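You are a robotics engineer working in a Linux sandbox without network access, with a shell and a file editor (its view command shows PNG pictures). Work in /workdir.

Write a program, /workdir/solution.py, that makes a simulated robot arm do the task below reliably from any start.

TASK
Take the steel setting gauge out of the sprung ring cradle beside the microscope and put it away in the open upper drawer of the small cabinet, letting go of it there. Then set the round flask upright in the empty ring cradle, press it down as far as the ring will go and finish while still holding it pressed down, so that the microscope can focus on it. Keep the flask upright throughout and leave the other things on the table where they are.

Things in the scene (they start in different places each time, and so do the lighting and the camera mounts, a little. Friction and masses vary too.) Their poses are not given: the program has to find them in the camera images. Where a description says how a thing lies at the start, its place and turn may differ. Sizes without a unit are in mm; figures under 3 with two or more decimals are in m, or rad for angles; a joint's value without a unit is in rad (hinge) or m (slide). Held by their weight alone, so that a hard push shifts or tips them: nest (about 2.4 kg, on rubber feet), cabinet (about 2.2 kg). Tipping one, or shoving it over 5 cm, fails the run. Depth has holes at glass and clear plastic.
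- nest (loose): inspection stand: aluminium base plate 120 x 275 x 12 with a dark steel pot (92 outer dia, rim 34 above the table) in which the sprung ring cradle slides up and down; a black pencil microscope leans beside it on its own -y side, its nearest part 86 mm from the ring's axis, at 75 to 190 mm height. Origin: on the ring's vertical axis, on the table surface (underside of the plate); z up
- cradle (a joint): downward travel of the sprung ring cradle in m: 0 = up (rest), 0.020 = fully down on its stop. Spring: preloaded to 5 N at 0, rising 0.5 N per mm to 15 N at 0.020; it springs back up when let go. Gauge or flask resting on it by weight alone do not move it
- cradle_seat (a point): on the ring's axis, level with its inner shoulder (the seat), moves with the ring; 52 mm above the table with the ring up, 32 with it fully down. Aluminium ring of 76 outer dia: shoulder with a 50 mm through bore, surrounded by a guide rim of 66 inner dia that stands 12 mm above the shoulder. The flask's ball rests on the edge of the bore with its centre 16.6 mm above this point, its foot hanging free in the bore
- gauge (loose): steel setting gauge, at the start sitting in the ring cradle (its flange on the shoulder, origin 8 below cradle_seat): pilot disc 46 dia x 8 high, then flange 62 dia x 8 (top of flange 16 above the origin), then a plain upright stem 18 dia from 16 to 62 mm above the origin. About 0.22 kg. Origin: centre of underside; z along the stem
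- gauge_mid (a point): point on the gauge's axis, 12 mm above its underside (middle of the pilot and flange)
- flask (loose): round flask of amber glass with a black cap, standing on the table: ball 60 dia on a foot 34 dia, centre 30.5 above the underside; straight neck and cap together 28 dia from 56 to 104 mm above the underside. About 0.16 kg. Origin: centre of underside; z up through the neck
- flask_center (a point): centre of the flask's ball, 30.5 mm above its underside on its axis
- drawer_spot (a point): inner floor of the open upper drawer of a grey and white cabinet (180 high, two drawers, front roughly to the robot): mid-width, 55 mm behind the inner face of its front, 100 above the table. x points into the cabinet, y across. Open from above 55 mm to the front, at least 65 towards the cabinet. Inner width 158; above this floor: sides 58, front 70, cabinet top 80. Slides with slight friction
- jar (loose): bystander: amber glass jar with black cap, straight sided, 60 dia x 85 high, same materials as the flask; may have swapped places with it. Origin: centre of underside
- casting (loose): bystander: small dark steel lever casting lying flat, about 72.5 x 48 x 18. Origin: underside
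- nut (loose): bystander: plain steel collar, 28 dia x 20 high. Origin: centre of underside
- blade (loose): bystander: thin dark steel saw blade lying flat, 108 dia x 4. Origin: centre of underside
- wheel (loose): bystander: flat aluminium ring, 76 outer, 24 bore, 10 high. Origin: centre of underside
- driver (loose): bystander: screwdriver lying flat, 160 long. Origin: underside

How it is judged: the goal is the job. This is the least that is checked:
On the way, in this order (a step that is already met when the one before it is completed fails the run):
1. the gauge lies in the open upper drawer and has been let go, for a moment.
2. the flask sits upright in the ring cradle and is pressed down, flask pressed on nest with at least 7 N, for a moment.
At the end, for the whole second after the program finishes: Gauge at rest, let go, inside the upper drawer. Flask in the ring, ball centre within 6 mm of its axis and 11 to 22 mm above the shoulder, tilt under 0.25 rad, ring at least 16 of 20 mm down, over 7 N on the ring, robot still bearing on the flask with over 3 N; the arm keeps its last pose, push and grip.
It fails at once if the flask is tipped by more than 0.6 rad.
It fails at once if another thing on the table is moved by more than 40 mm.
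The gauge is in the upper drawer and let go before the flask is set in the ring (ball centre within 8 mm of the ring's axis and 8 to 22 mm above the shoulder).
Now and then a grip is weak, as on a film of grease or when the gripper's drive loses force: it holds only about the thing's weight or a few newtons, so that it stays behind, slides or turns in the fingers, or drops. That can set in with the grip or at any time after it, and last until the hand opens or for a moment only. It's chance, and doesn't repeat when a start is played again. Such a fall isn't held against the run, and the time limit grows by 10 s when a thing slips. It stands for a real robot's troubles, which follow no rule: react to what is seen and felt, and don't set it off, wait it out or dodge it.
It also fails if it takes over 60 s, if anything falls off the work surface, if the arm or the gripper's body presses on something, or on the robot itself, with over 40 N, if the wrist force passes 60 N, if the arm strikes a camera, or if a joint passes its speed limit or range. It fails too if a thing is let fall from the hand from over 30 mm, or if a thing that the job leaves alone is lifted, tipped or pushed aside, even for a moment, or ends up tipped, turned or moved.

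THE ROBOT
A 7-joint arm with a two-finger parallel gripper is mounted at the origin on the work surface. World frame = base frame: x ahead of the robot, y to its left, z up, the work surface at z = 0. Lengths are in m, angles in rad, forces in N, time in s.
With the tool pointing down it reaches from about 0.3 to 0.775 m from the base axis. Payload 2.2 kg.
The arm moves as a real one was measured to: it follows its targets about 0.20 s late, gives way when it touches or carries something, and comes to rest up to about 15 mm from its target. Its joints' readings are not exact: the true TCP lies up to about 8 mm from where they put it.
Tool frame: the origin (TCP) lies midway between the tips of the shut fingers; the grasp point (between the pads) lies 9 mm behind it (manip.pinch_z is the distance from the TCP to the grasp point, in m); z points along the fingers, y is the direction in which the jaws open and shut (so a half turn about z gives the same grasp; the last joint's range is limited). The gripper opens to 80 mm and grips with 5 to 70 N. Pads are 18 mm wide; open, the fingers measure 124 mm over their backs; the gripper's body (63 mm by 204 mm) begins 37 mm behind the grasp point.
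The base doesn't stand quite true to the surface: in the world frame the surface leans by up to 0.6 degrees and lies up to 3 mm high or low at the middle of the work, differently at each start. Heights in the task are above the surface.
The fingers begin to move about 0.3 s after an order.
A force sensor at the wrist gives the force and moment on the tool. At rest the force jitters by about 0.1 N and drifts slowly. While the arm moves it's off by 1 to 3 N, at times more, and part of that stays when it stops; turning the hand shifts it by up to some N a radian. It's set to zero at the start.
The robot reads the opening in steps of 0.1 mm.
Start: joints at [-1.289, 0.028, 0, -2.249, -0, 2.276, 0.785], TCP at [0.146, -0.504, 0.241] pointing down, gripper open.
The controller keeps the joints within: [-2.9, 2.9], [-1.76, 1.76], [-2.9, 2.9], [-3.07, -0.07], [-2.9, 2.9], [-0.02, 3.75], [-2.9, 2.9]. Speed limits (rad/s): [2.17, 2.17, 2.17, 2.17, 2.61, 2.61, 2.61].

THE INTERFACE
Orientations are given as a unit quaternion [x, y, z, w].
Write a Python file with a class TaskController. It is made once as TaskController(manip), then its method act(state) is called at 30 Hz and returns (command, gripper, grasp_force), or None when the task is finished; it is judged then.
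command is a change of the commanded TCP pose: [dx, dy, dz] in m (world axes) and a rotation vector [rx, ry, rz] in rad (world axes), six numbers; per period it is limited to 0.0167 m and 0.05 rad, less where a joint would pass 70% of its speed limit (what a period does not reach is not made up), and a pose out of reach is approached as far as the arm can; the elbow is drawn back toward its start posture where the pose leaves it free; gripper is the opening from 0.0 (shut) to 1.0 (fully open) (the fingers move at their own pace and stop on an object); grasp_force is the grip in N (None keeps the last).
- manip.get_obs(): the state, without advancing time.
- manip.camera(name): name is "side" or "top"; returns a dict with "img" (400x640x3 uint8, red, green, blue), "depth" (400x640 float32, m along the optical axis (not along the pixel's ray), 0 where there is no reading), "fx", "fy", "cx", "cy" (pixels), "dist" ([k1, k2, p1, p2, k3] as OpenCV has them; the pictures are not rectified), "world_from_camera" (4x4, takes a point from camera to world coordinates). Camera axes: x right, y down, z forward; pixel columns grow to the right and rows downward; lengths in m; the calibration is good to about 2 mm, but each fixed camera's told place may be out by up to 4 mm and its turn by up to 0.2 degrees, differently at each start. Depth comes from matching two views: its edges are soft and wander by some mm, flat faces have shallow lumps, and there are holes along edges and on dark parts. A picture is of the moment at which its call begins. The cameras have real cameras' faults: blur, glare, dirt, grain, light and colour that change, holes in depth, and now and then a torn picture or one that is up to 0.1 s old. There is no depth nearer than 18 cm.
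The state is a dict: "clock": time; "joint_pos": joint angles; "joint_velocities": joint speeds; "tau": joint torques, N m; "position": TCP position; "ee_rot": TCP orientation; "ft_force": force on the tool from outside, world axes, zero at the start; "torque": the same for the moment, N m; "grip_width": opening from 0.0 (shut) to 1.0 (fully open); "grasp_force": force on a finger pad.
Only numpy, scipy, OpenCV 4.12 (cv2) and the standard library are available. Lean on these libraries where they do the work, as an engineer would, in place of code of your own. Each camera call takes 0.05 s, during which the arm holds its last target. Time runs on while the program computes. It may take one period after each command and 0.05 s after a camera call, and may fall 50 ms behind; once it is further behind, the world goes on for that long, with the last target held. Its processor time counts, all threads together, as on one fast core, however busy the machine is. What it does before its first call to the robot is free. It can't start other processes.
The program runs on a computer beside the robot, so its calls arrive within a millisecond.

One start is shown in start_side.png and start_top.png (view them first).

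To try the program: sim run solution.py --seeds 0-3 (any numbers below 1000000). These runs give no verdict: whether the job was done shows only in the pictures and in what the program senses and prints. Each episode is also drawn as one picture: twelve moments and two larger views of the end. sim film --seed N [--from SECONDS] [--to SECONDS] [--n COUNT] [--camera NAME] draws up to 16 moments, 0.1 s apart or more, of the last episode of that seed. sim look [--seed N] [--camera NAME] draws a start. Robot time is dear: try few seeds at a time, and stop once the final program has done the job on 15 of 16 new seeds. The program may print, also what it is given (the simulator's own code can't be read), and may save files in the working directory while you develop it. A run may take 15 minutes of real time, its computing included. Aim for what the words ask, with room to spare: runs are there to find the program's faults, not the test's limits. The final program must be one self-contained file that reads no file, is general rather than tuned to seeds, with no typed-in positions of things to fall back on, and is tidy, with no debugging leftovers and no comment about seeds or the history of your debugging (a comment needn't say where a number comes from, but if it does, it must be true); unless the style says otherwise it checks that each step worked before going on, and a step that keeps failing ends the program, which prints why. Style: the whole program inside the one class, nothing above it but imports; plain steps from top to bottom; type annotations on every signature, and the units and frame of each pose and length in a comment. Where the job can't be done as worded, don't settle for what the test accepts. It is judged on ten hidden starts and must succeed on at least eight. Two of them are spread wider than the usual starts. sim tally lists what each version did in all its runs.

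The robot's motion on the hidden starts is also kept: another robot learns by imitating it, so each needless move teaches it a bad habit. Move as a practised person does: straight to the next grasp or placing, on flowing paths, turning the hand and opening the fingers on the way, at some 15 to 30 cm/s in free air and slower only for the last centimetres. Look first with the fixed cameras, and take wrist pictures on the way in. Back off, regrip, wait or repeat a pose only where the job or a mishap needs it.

View /workdir/start_side.png

View /workdir/start_top.png

```bash
cd /workdir; ls -la; sim --help; sim run --help; sim look --help; sim film --help; nproc; python3 -c "import matplotlib; print(matplotlib.__version__)"; python3 -V
```

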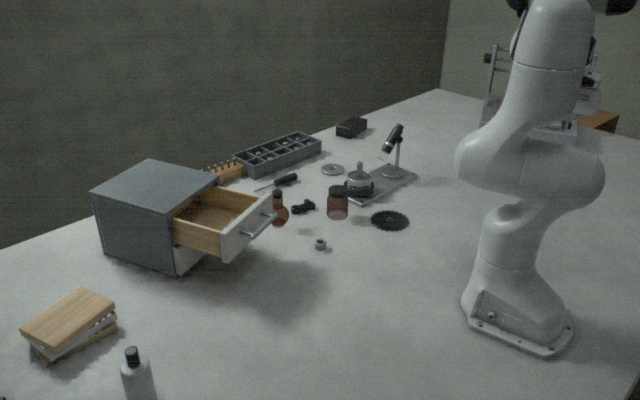

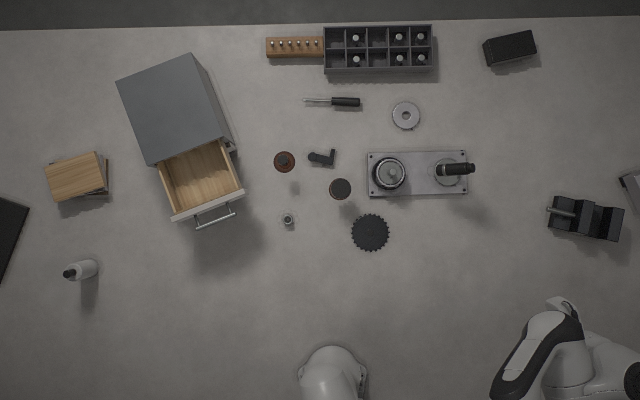

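```text
total 712
drwxr-xr-x  3 agent agent   4096 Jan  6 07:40 .
drwxr-xr-x 23 root  root    4096 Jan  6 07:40 ..
drwxr-xr-x  2 agent agent   4096 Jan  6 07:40 pics
-rw-r--r--  1 agent agent 398081 Jan  1  1970 start_side.png
-rw-r--r--  1 agent agent 313670 Jan  1  1970 start_top.png
usage: sim [-h] {run,look,film,tally} ...

positional arguments:
  {run,look,film,tally}

options:
  -h, --help            show this help message and exit
usage: sim run [-h] [--seeds SEEDS] [--film] program

positional arguments:
  program

options:
  -h, --help     show this help message and exit
  --seeds SEEDS
  --film
usage: sim look [-h] [--seed SEED] [--camera CAMERA]

options:
  -h, --help       show this help message and exit
  --seed SEED
  --camera CAMERA
usage: sim film [-h] [--seed SEED] [--from START] [--to STOP] [--n N]
                [--camera CAMERA]

options:
  -h, --help       show this help message and exit
  --seed SEED
  --from START
  --to STOP
  --n N
  --camera CAMERA
4
Python 3.13.15
Traceback (most recent call last):
  File "<string>", line 1, in <module>
    import matplotlib; print(matplotlib.__version__)
    ^^^^^^^^^^^^^^^^^
ModuleNotFoundError: No module named 'matplotlib'
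```

```bash
cd /workdir; mkdir -p data; cat > grab.py <<'E'
import numpy as np, pickle, os, time
class TaskController:
    def __init__(self, manip):
        self.m = manip
    def act(self, s):
        m=self.m
        d={'s':s,'top':[],'side':[]}
        for i in range(4):
            d['top'].append(m.camera('top')); d['side'].append(m.camera('side'))
        n=len(os.listdir('/workdir/data'))
        fn='/workdir/data/%d.pkl'%time.time_ns()
        pickle.dump(d,open(fn,'wb'))
        print(fn, s, m.pinch_z, [a for a in dir(m) if a[0]!='_'])
        for c in ('top','side'):
            print({k:v for k,v in d[c][0].items() if k not in('img','depth')})
        return None
E
time sim run grab.py --seeds 0-1; ls data pics
```

```text
seed 0: ran (1.7 s)
  peaks (forces smoothed over 0.04 s; joint_speed as a share of its limit): {'wrist_N': 0.05, 'joint_speed': 0.0}
  printed:
    /workdir/data/1799221300387867207.pkl {'clock': 0.0, 'joint_pos': array([-1.28910146e+00,  2.92254368e-02,  1.17739582e-04, -2.24861582e+00,
            5.00351088e-08,  2.27619206e+00,  7.85403070e-01]), 'joint_velocities': array([-0.00211211, -0.00115708, -0.00165491, -0.00026428,  0.00056455,
            0.0032959 ,  0.00082731]), 'tau': array([-4.57005918e-02, -2.92534222e+01, -8.52620662e-03,  2.10492197e+01,
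            4.79624643e-01,  2.30795081e+00,  2.28239097e-02]), 'position': array([ 0.14596728, -0.50417263,  0.24039044]), 'ee_rot': array([ 7.99403039e-01, -6.00794559e-01, -6.58146795e-04, -4.96802320e-04]), 'ft_force': array([0., 0., 0.]), 'torque': array([-0.00170309, -0.00110162, -0.00256172]), 'grasp_force': 0.0, 'grip_width': 1.000136645962733} 0.0088 ['MotionError', 'camera', 'get_obs', 'pinch_z']
    {'fx': 489.59, 'fy': 489.59, 'cx': 316.41, 'cy': 177.19, 'dist': array([0., 0., 0., 0., 0.]), 'world_from_camera': array([[-0.00593182, -0.99722951,  0.07414927,  0.4343177 ],
           [-0.99997575,  0.00618605,  0.00319942,  0.01569683],
           [-0.00364925, -0.0741285 , -0.99724202,  1.3532716 ],
           [ 0.        ,  0.        ,  0.        ,  1.        ]])}
    {'fx': 505.0, 'fy': 504.4333333333334, 'cx': 312.5444444444445, 'cy': 185.77777777777777, 'dist': array([0., 0., 0., 0., 0.]), 'world_from_camera': array([[-0.69344707, -0.35239021,  0.62845231, -0.33758628],
           [-0.72043043,  0.32635513, -0.61194144,  0.86483816],
           [ 0.01054354, -0.87710517, -0.48018263,  0.74756906],
           [ 0.        ,  0.        ,  0.        ,  1.        ]])}
seed 1: ran (1.7 s)
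  peaks (forces smoothed over 0.04 s; joint_speed as a share of its limit): {'wrist_N': 0.08, 'joint_speed': 0.0}
  printed:
    /workdir/data/1799221300473740922.pkl {'clock': 0.0, 'joint_pos': array([-1.28909979e+00,  2.92209116e-02,  1.00353513e-04, -2.24861854e+00,
            5.03463855e-07,  2.27619540e+00,  7.85399221e-01]), 'joint_velocities': array([-0.00179335, -0.00101284,  0.00224777,  0.0006782 ,  0.00102365,
            0.00171727,  0.0011939 ]), 'tau': array([ 2.38746217e-01, -2.93279410e+01,  2.69479314e-01,  2.10151093e+01,
            4.79053517e-01,  2.30255752e+00,  2.25329757e-02]), 'position': array([ 0.14595938, -0.50417497,  0.24039193]), 'ee_rot': array([ 7.99399390e-01, -6.00799417e-01, -6.56132748e-04, -4.95196453e-04]), 'ft_force': array([0., 0., 0.]), 'torque': array([ 0.00252793, -0.00578379,  0.00171119]), 'grasp_force': 0.0, 'grip_width': 1.000136645962733} 0.0088 ['MotionError', 'camera', 'get_obs', 'pinch_z']
    {'fx': 489.59, 'fy': 489.59, 'cx': 316.41, 'cy': 177.19, 'dist': array([0., 0., 0., 0., 0.]), 'world_from_camera': array([[-2.02164026e-02, -9.97006410e-01,  7.46291820e-02,
             4.30430313e-01],
           [-9.99795320e-01,  2.02185467e-02, -7.26848101e-04,
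             3.37999753e-02],
           [-7.84221382e-04, -7.46286011e-02, -9.97211089e-01,
             1.37396808e+00],
           [ 0.00000000e+00,  0.00000000e+00,  0.00000000e+00,
             1.00000000e+00]])}
    {'fx': 505.0, 'fy': 504.4333333333334, 'cx': 312.5444444444445, 'cy': 185.77777777777777, 'dist': array([0., 0., 0., 0., 0.]), 'world_from_camera': array([[-0.70884325, -0.33590844,  0.62024734, -0.33192956],
           [-0.70522511,  0.35507349, -0.61366144,  0.88393749],
           [-0.01409933, -0.87240377, -0.48858252,  0.760769  ],
           [ 0.        ,  0.        ,  0.        ,  1.        ]])}
2 run
data:
1799221300387867207.pkl
1799221300473740922.pkl

pics:

real	0m8.336s
user	0m0.040s
sys	0m0.009s
```

```bash
cd /workdir; sed -i '/print(/d;/for c in/d' grab.py; sim run grab.py --seeds 2-13 | tail -3; cd data; i=0; for f in $(ls *.pkl); do mv $f s$i.pk; i=$((i+1)); done; ls; cd ..; cat > v.py <<'E'
import pickle,numpy as np,cv2
L=[pickle.load(open(f'data/s{i}.pk','rb')) for i in range(14)]
for c in ('top','side'):
    ims=[d[c][0]['img'][:,:,::-1] for d in L[:12]]
    cv2.imwrite(f'pics/all_{c}.png',np.vstack([np.hstack(ims[i*3:i*3+3]) for i in range(4)]))
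E
python3 v.py
```

View /workdir/pics/all_top.png

View /workdir/pics/all_side.png

```text
seed 13: ran (1.7 s)
  peaks (forces smoothed over 0.04 s; joint_speed as a share of its limit): {'wrist_N': 0.06, 'joint_speed': 0.0}
12 run
s0.pk
s1.pk
s10.pk
s11.pk
s12.pk
s13.pk
s2.pk
s3.pk
s4.pk
s5.pk
s6.pk
s7.pk
s8.pk
s9.pk
```

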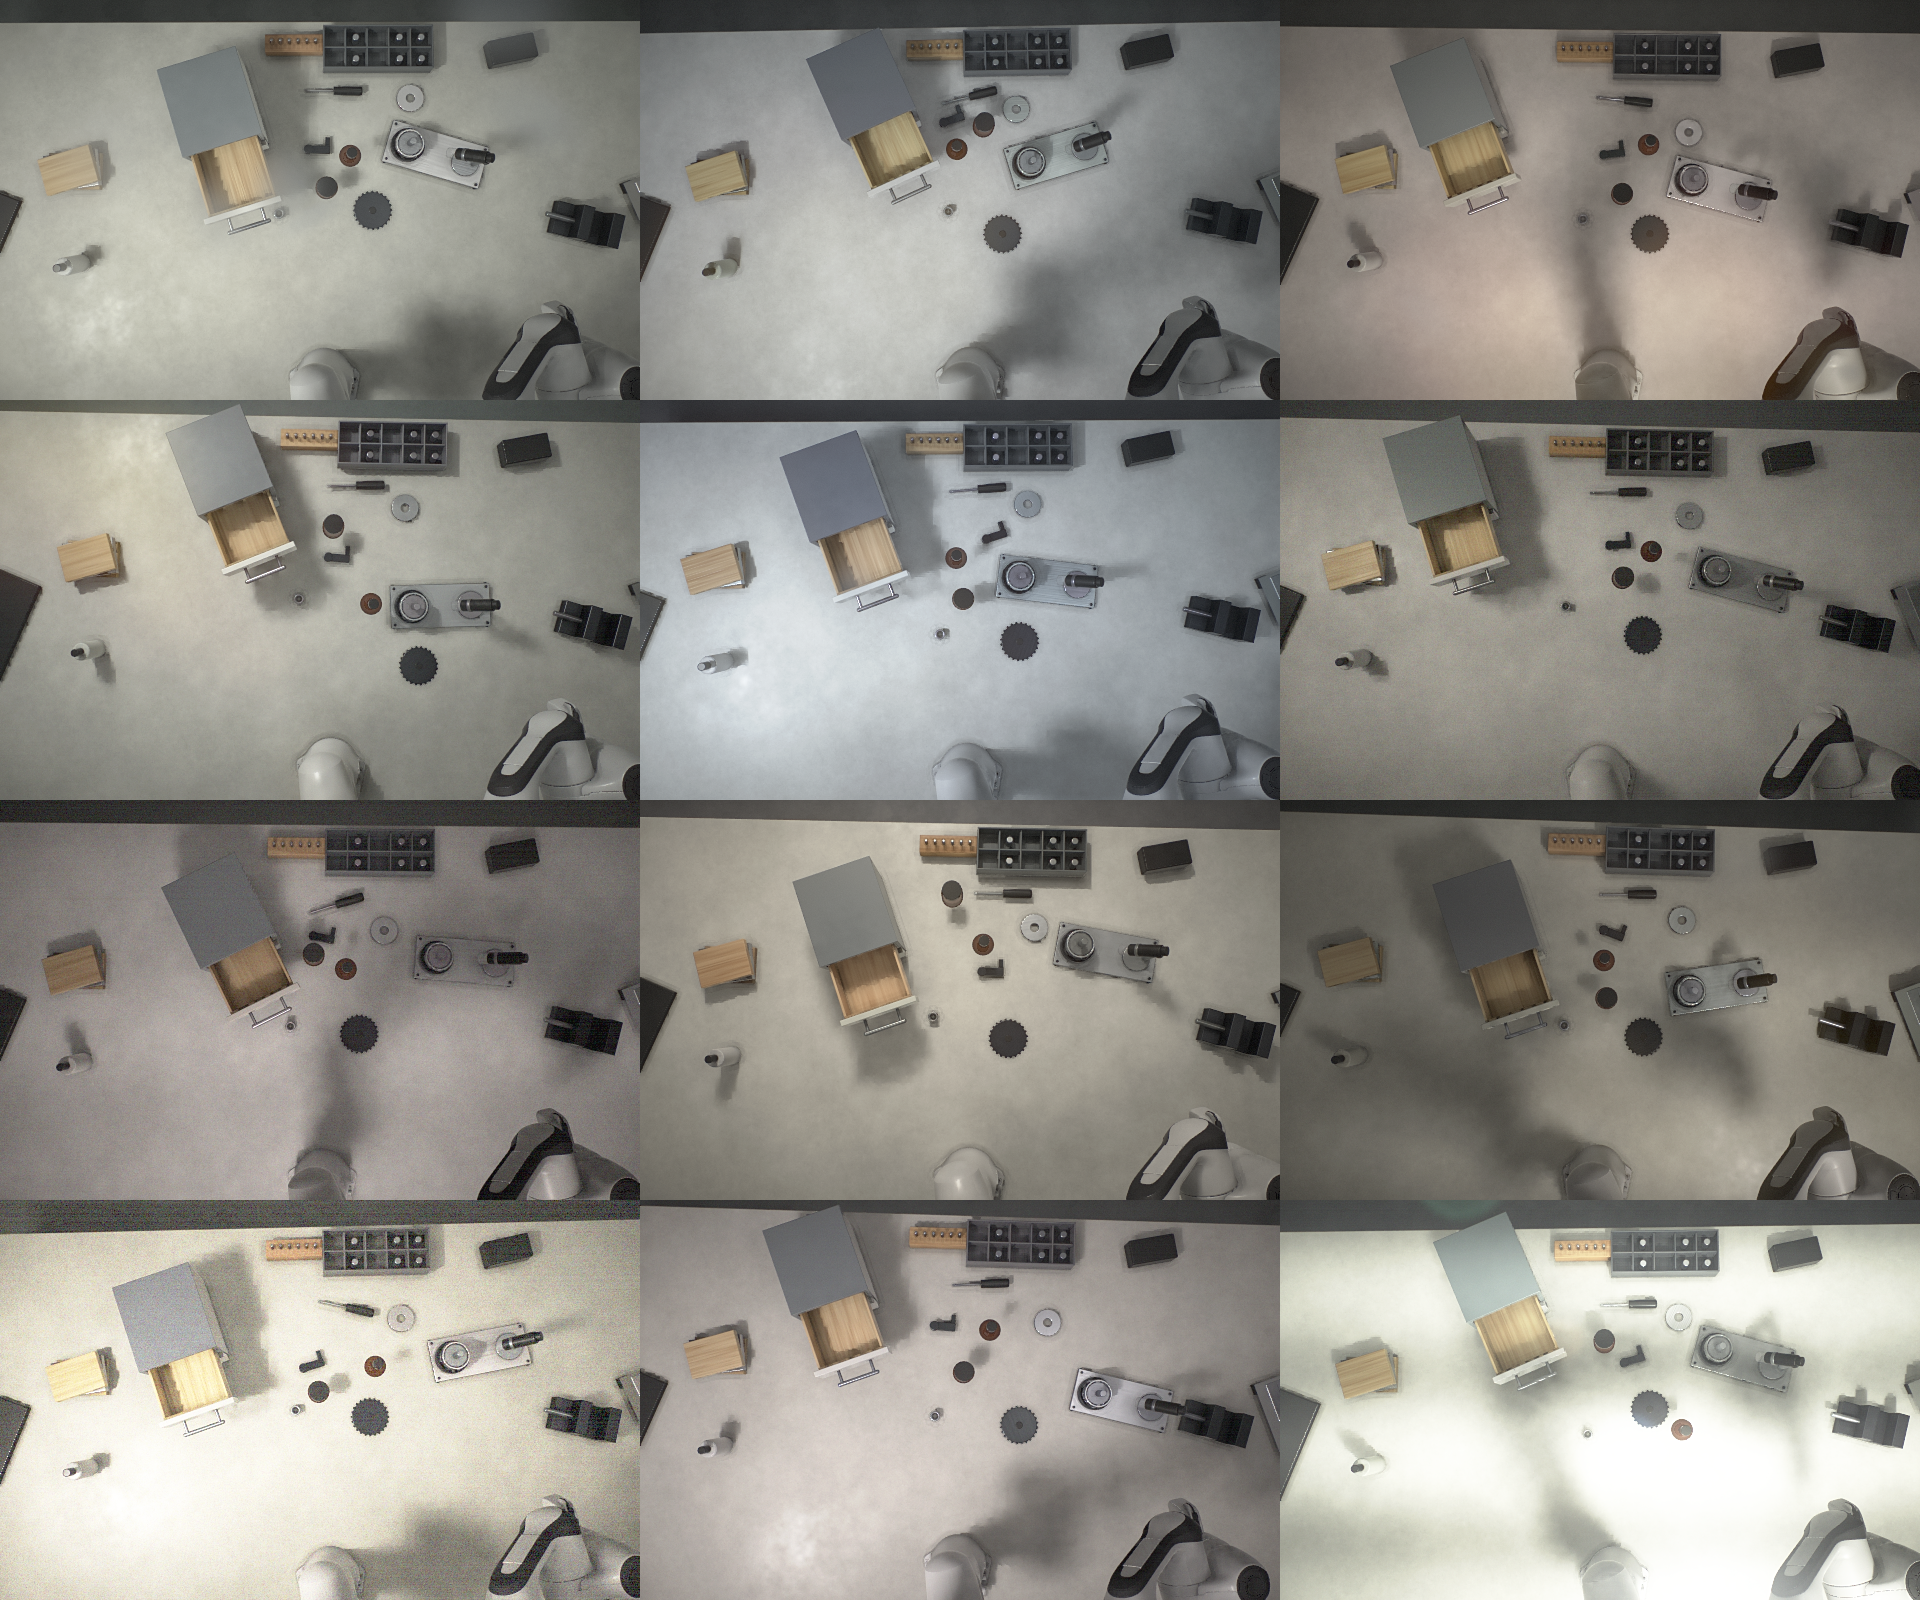

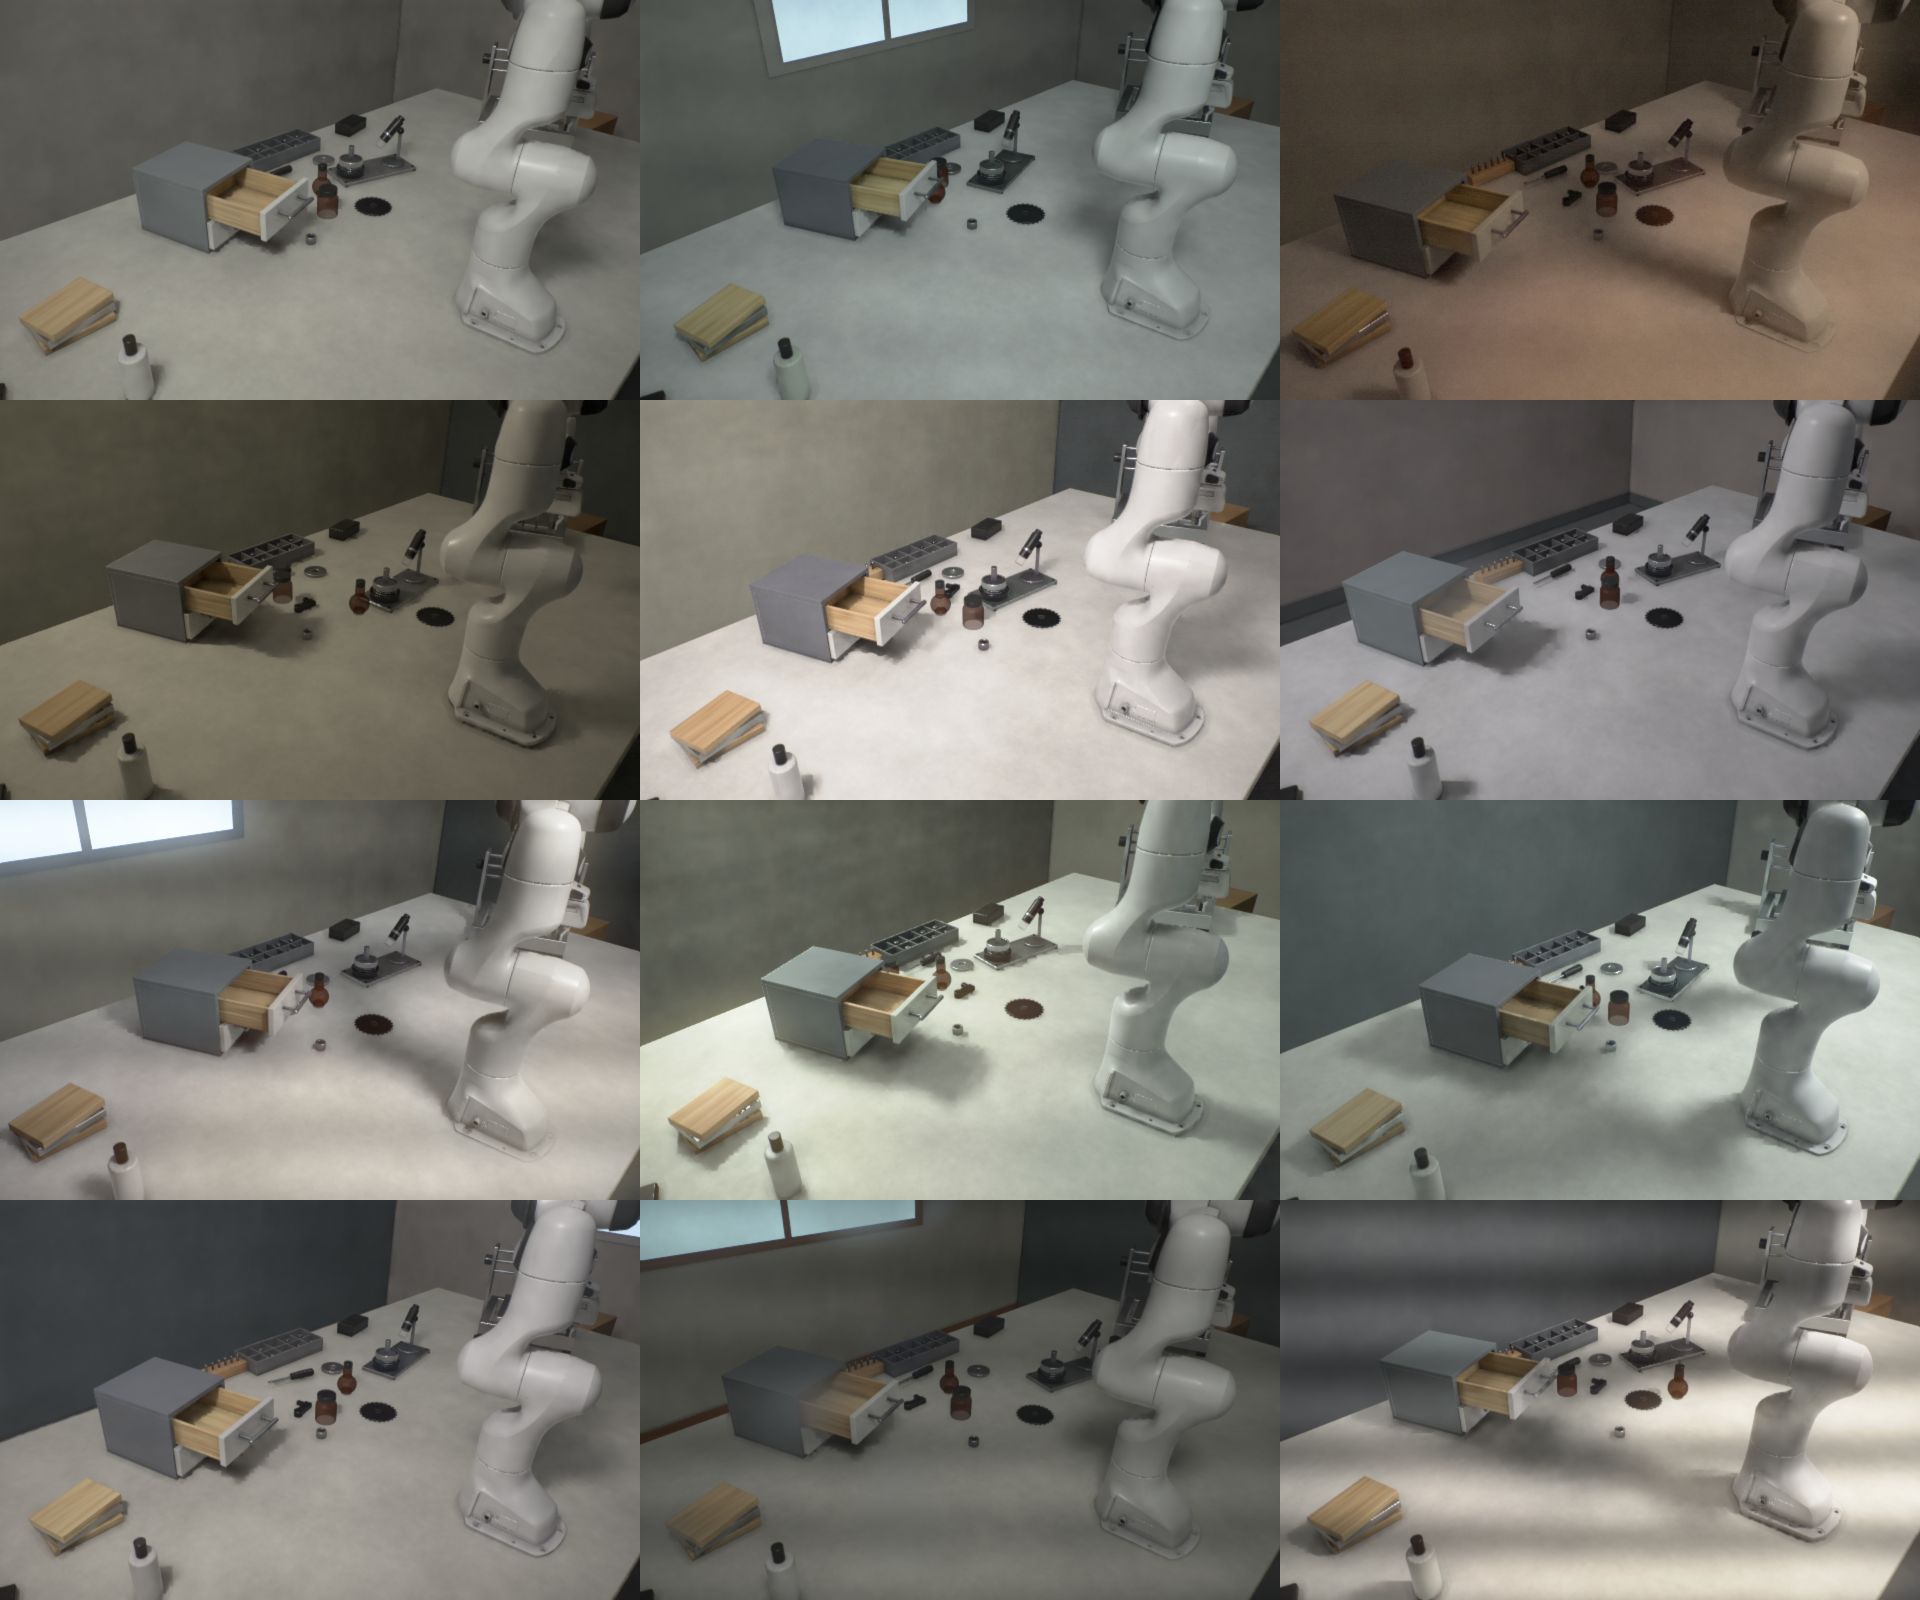

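```bash
cd /workdir; cat > lib.py <<'E'
import pickle,numpy as np,cv2
def load(i): return pickle.load(open(f'/workdir/data/s{i}.pk','rb'))
def cloud(c,depth=None):
    d=c['depth'] if depth is None else depth
    v,u=np.mgrid[:400,:640]
    P=np.dstack([(u-c['cx'])/c['fx']*d,(v-c['cy'])/c['fy']*d,d])
    T=c['world_from_camera']; W=P@T[:3,:3].T+T[:3,3]; W[~(d>0)]=np.nan
    return W
E
cat > v.py <<'E'
from lib import *
rows=[]
for i in (0,1,6,11):
    d=load(i); c=d['top'][0]
    W=cloud(c); z=W[...,2]
    h=cv2.applyColorMap(np.clip((np.nan_to_num(z)+.02)/.22*255,0,255).astype(np.uint8),cv2.COLORMAP_TURBO); h[np.isnan(z)]=0
    im=np.mean([k['img'] for k in d['top']],0).astype(np.uint8)[:,:,::-1]
    r=np.hstack([im[60:250,160:520],h[60:250,160:520]])
    rows.append(cv2.resize(r,None,fx=2.7,fy=2.7,interpolation=cv2.INTER_CUBIC))
    print([np.nanstd((cloud(k)[...,2]-z)[250:300,200:400]) for k in d['top']],np.nanmean(z[250:300,200:400]),np.nanstd(z[250:300,200:400]))
cv2.imwrite('pics/a.png',np.vstack(rows))
rows=[]
for i in (0,1,6,11):
    d=load(i); c=d['side'][0]
    W=cloud(c); z=W[...,2]
    h=cv2.applyColorMap(np.clip((np.nan_to_num(z)+.02)/.22*255,0,255).astype(np.uint8),cv2.COLORMAP_TURBO); h[np.isnan(z)]=0
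    im=np.mean([k['img'] for k in d['side']],0).astype(np.uint8)[:,:,::-1]
    r=np.hstack([im[100:260,130:450],h[100:260,130:450]])
    rows.append(cv2.resize(r,None,fx=3,fy=3,interpolation=cv2.INTER_CUBIC))
cv2.imwrite('pics/b.png',np.vstack(rows))
E
python3 v.py
```

View /workdir/pics/a.png

View /workdir/pics/b.png

```text
[np.float64(0.0), np.float64(0.004394296591326359), np.float64(0.004364601469278942), np.float64(0.004330537770682549)] 0.0013399854881713071 0.003743661496241057
[np.float64(0.0), np.float64(0.00444463048165957), np.float64(0.004415264031205751), np.float64(0.004419427199938674)] 0.005295615223565259 0.003608969753111018
[np.float64(0.0), np.float64(0.004296613101237687), np.float64(0.00437625577711253), np.float64(0.004290861779139574)] 0.009015638076630738 0.0033681563525479953
[np.float64(0.0), np.float64(0.0045133841190898825), np.float64(0.0045479534791764845), np.float64(0.00450045819107364)] -0.006645110049357709 0.0037691906893034394
```

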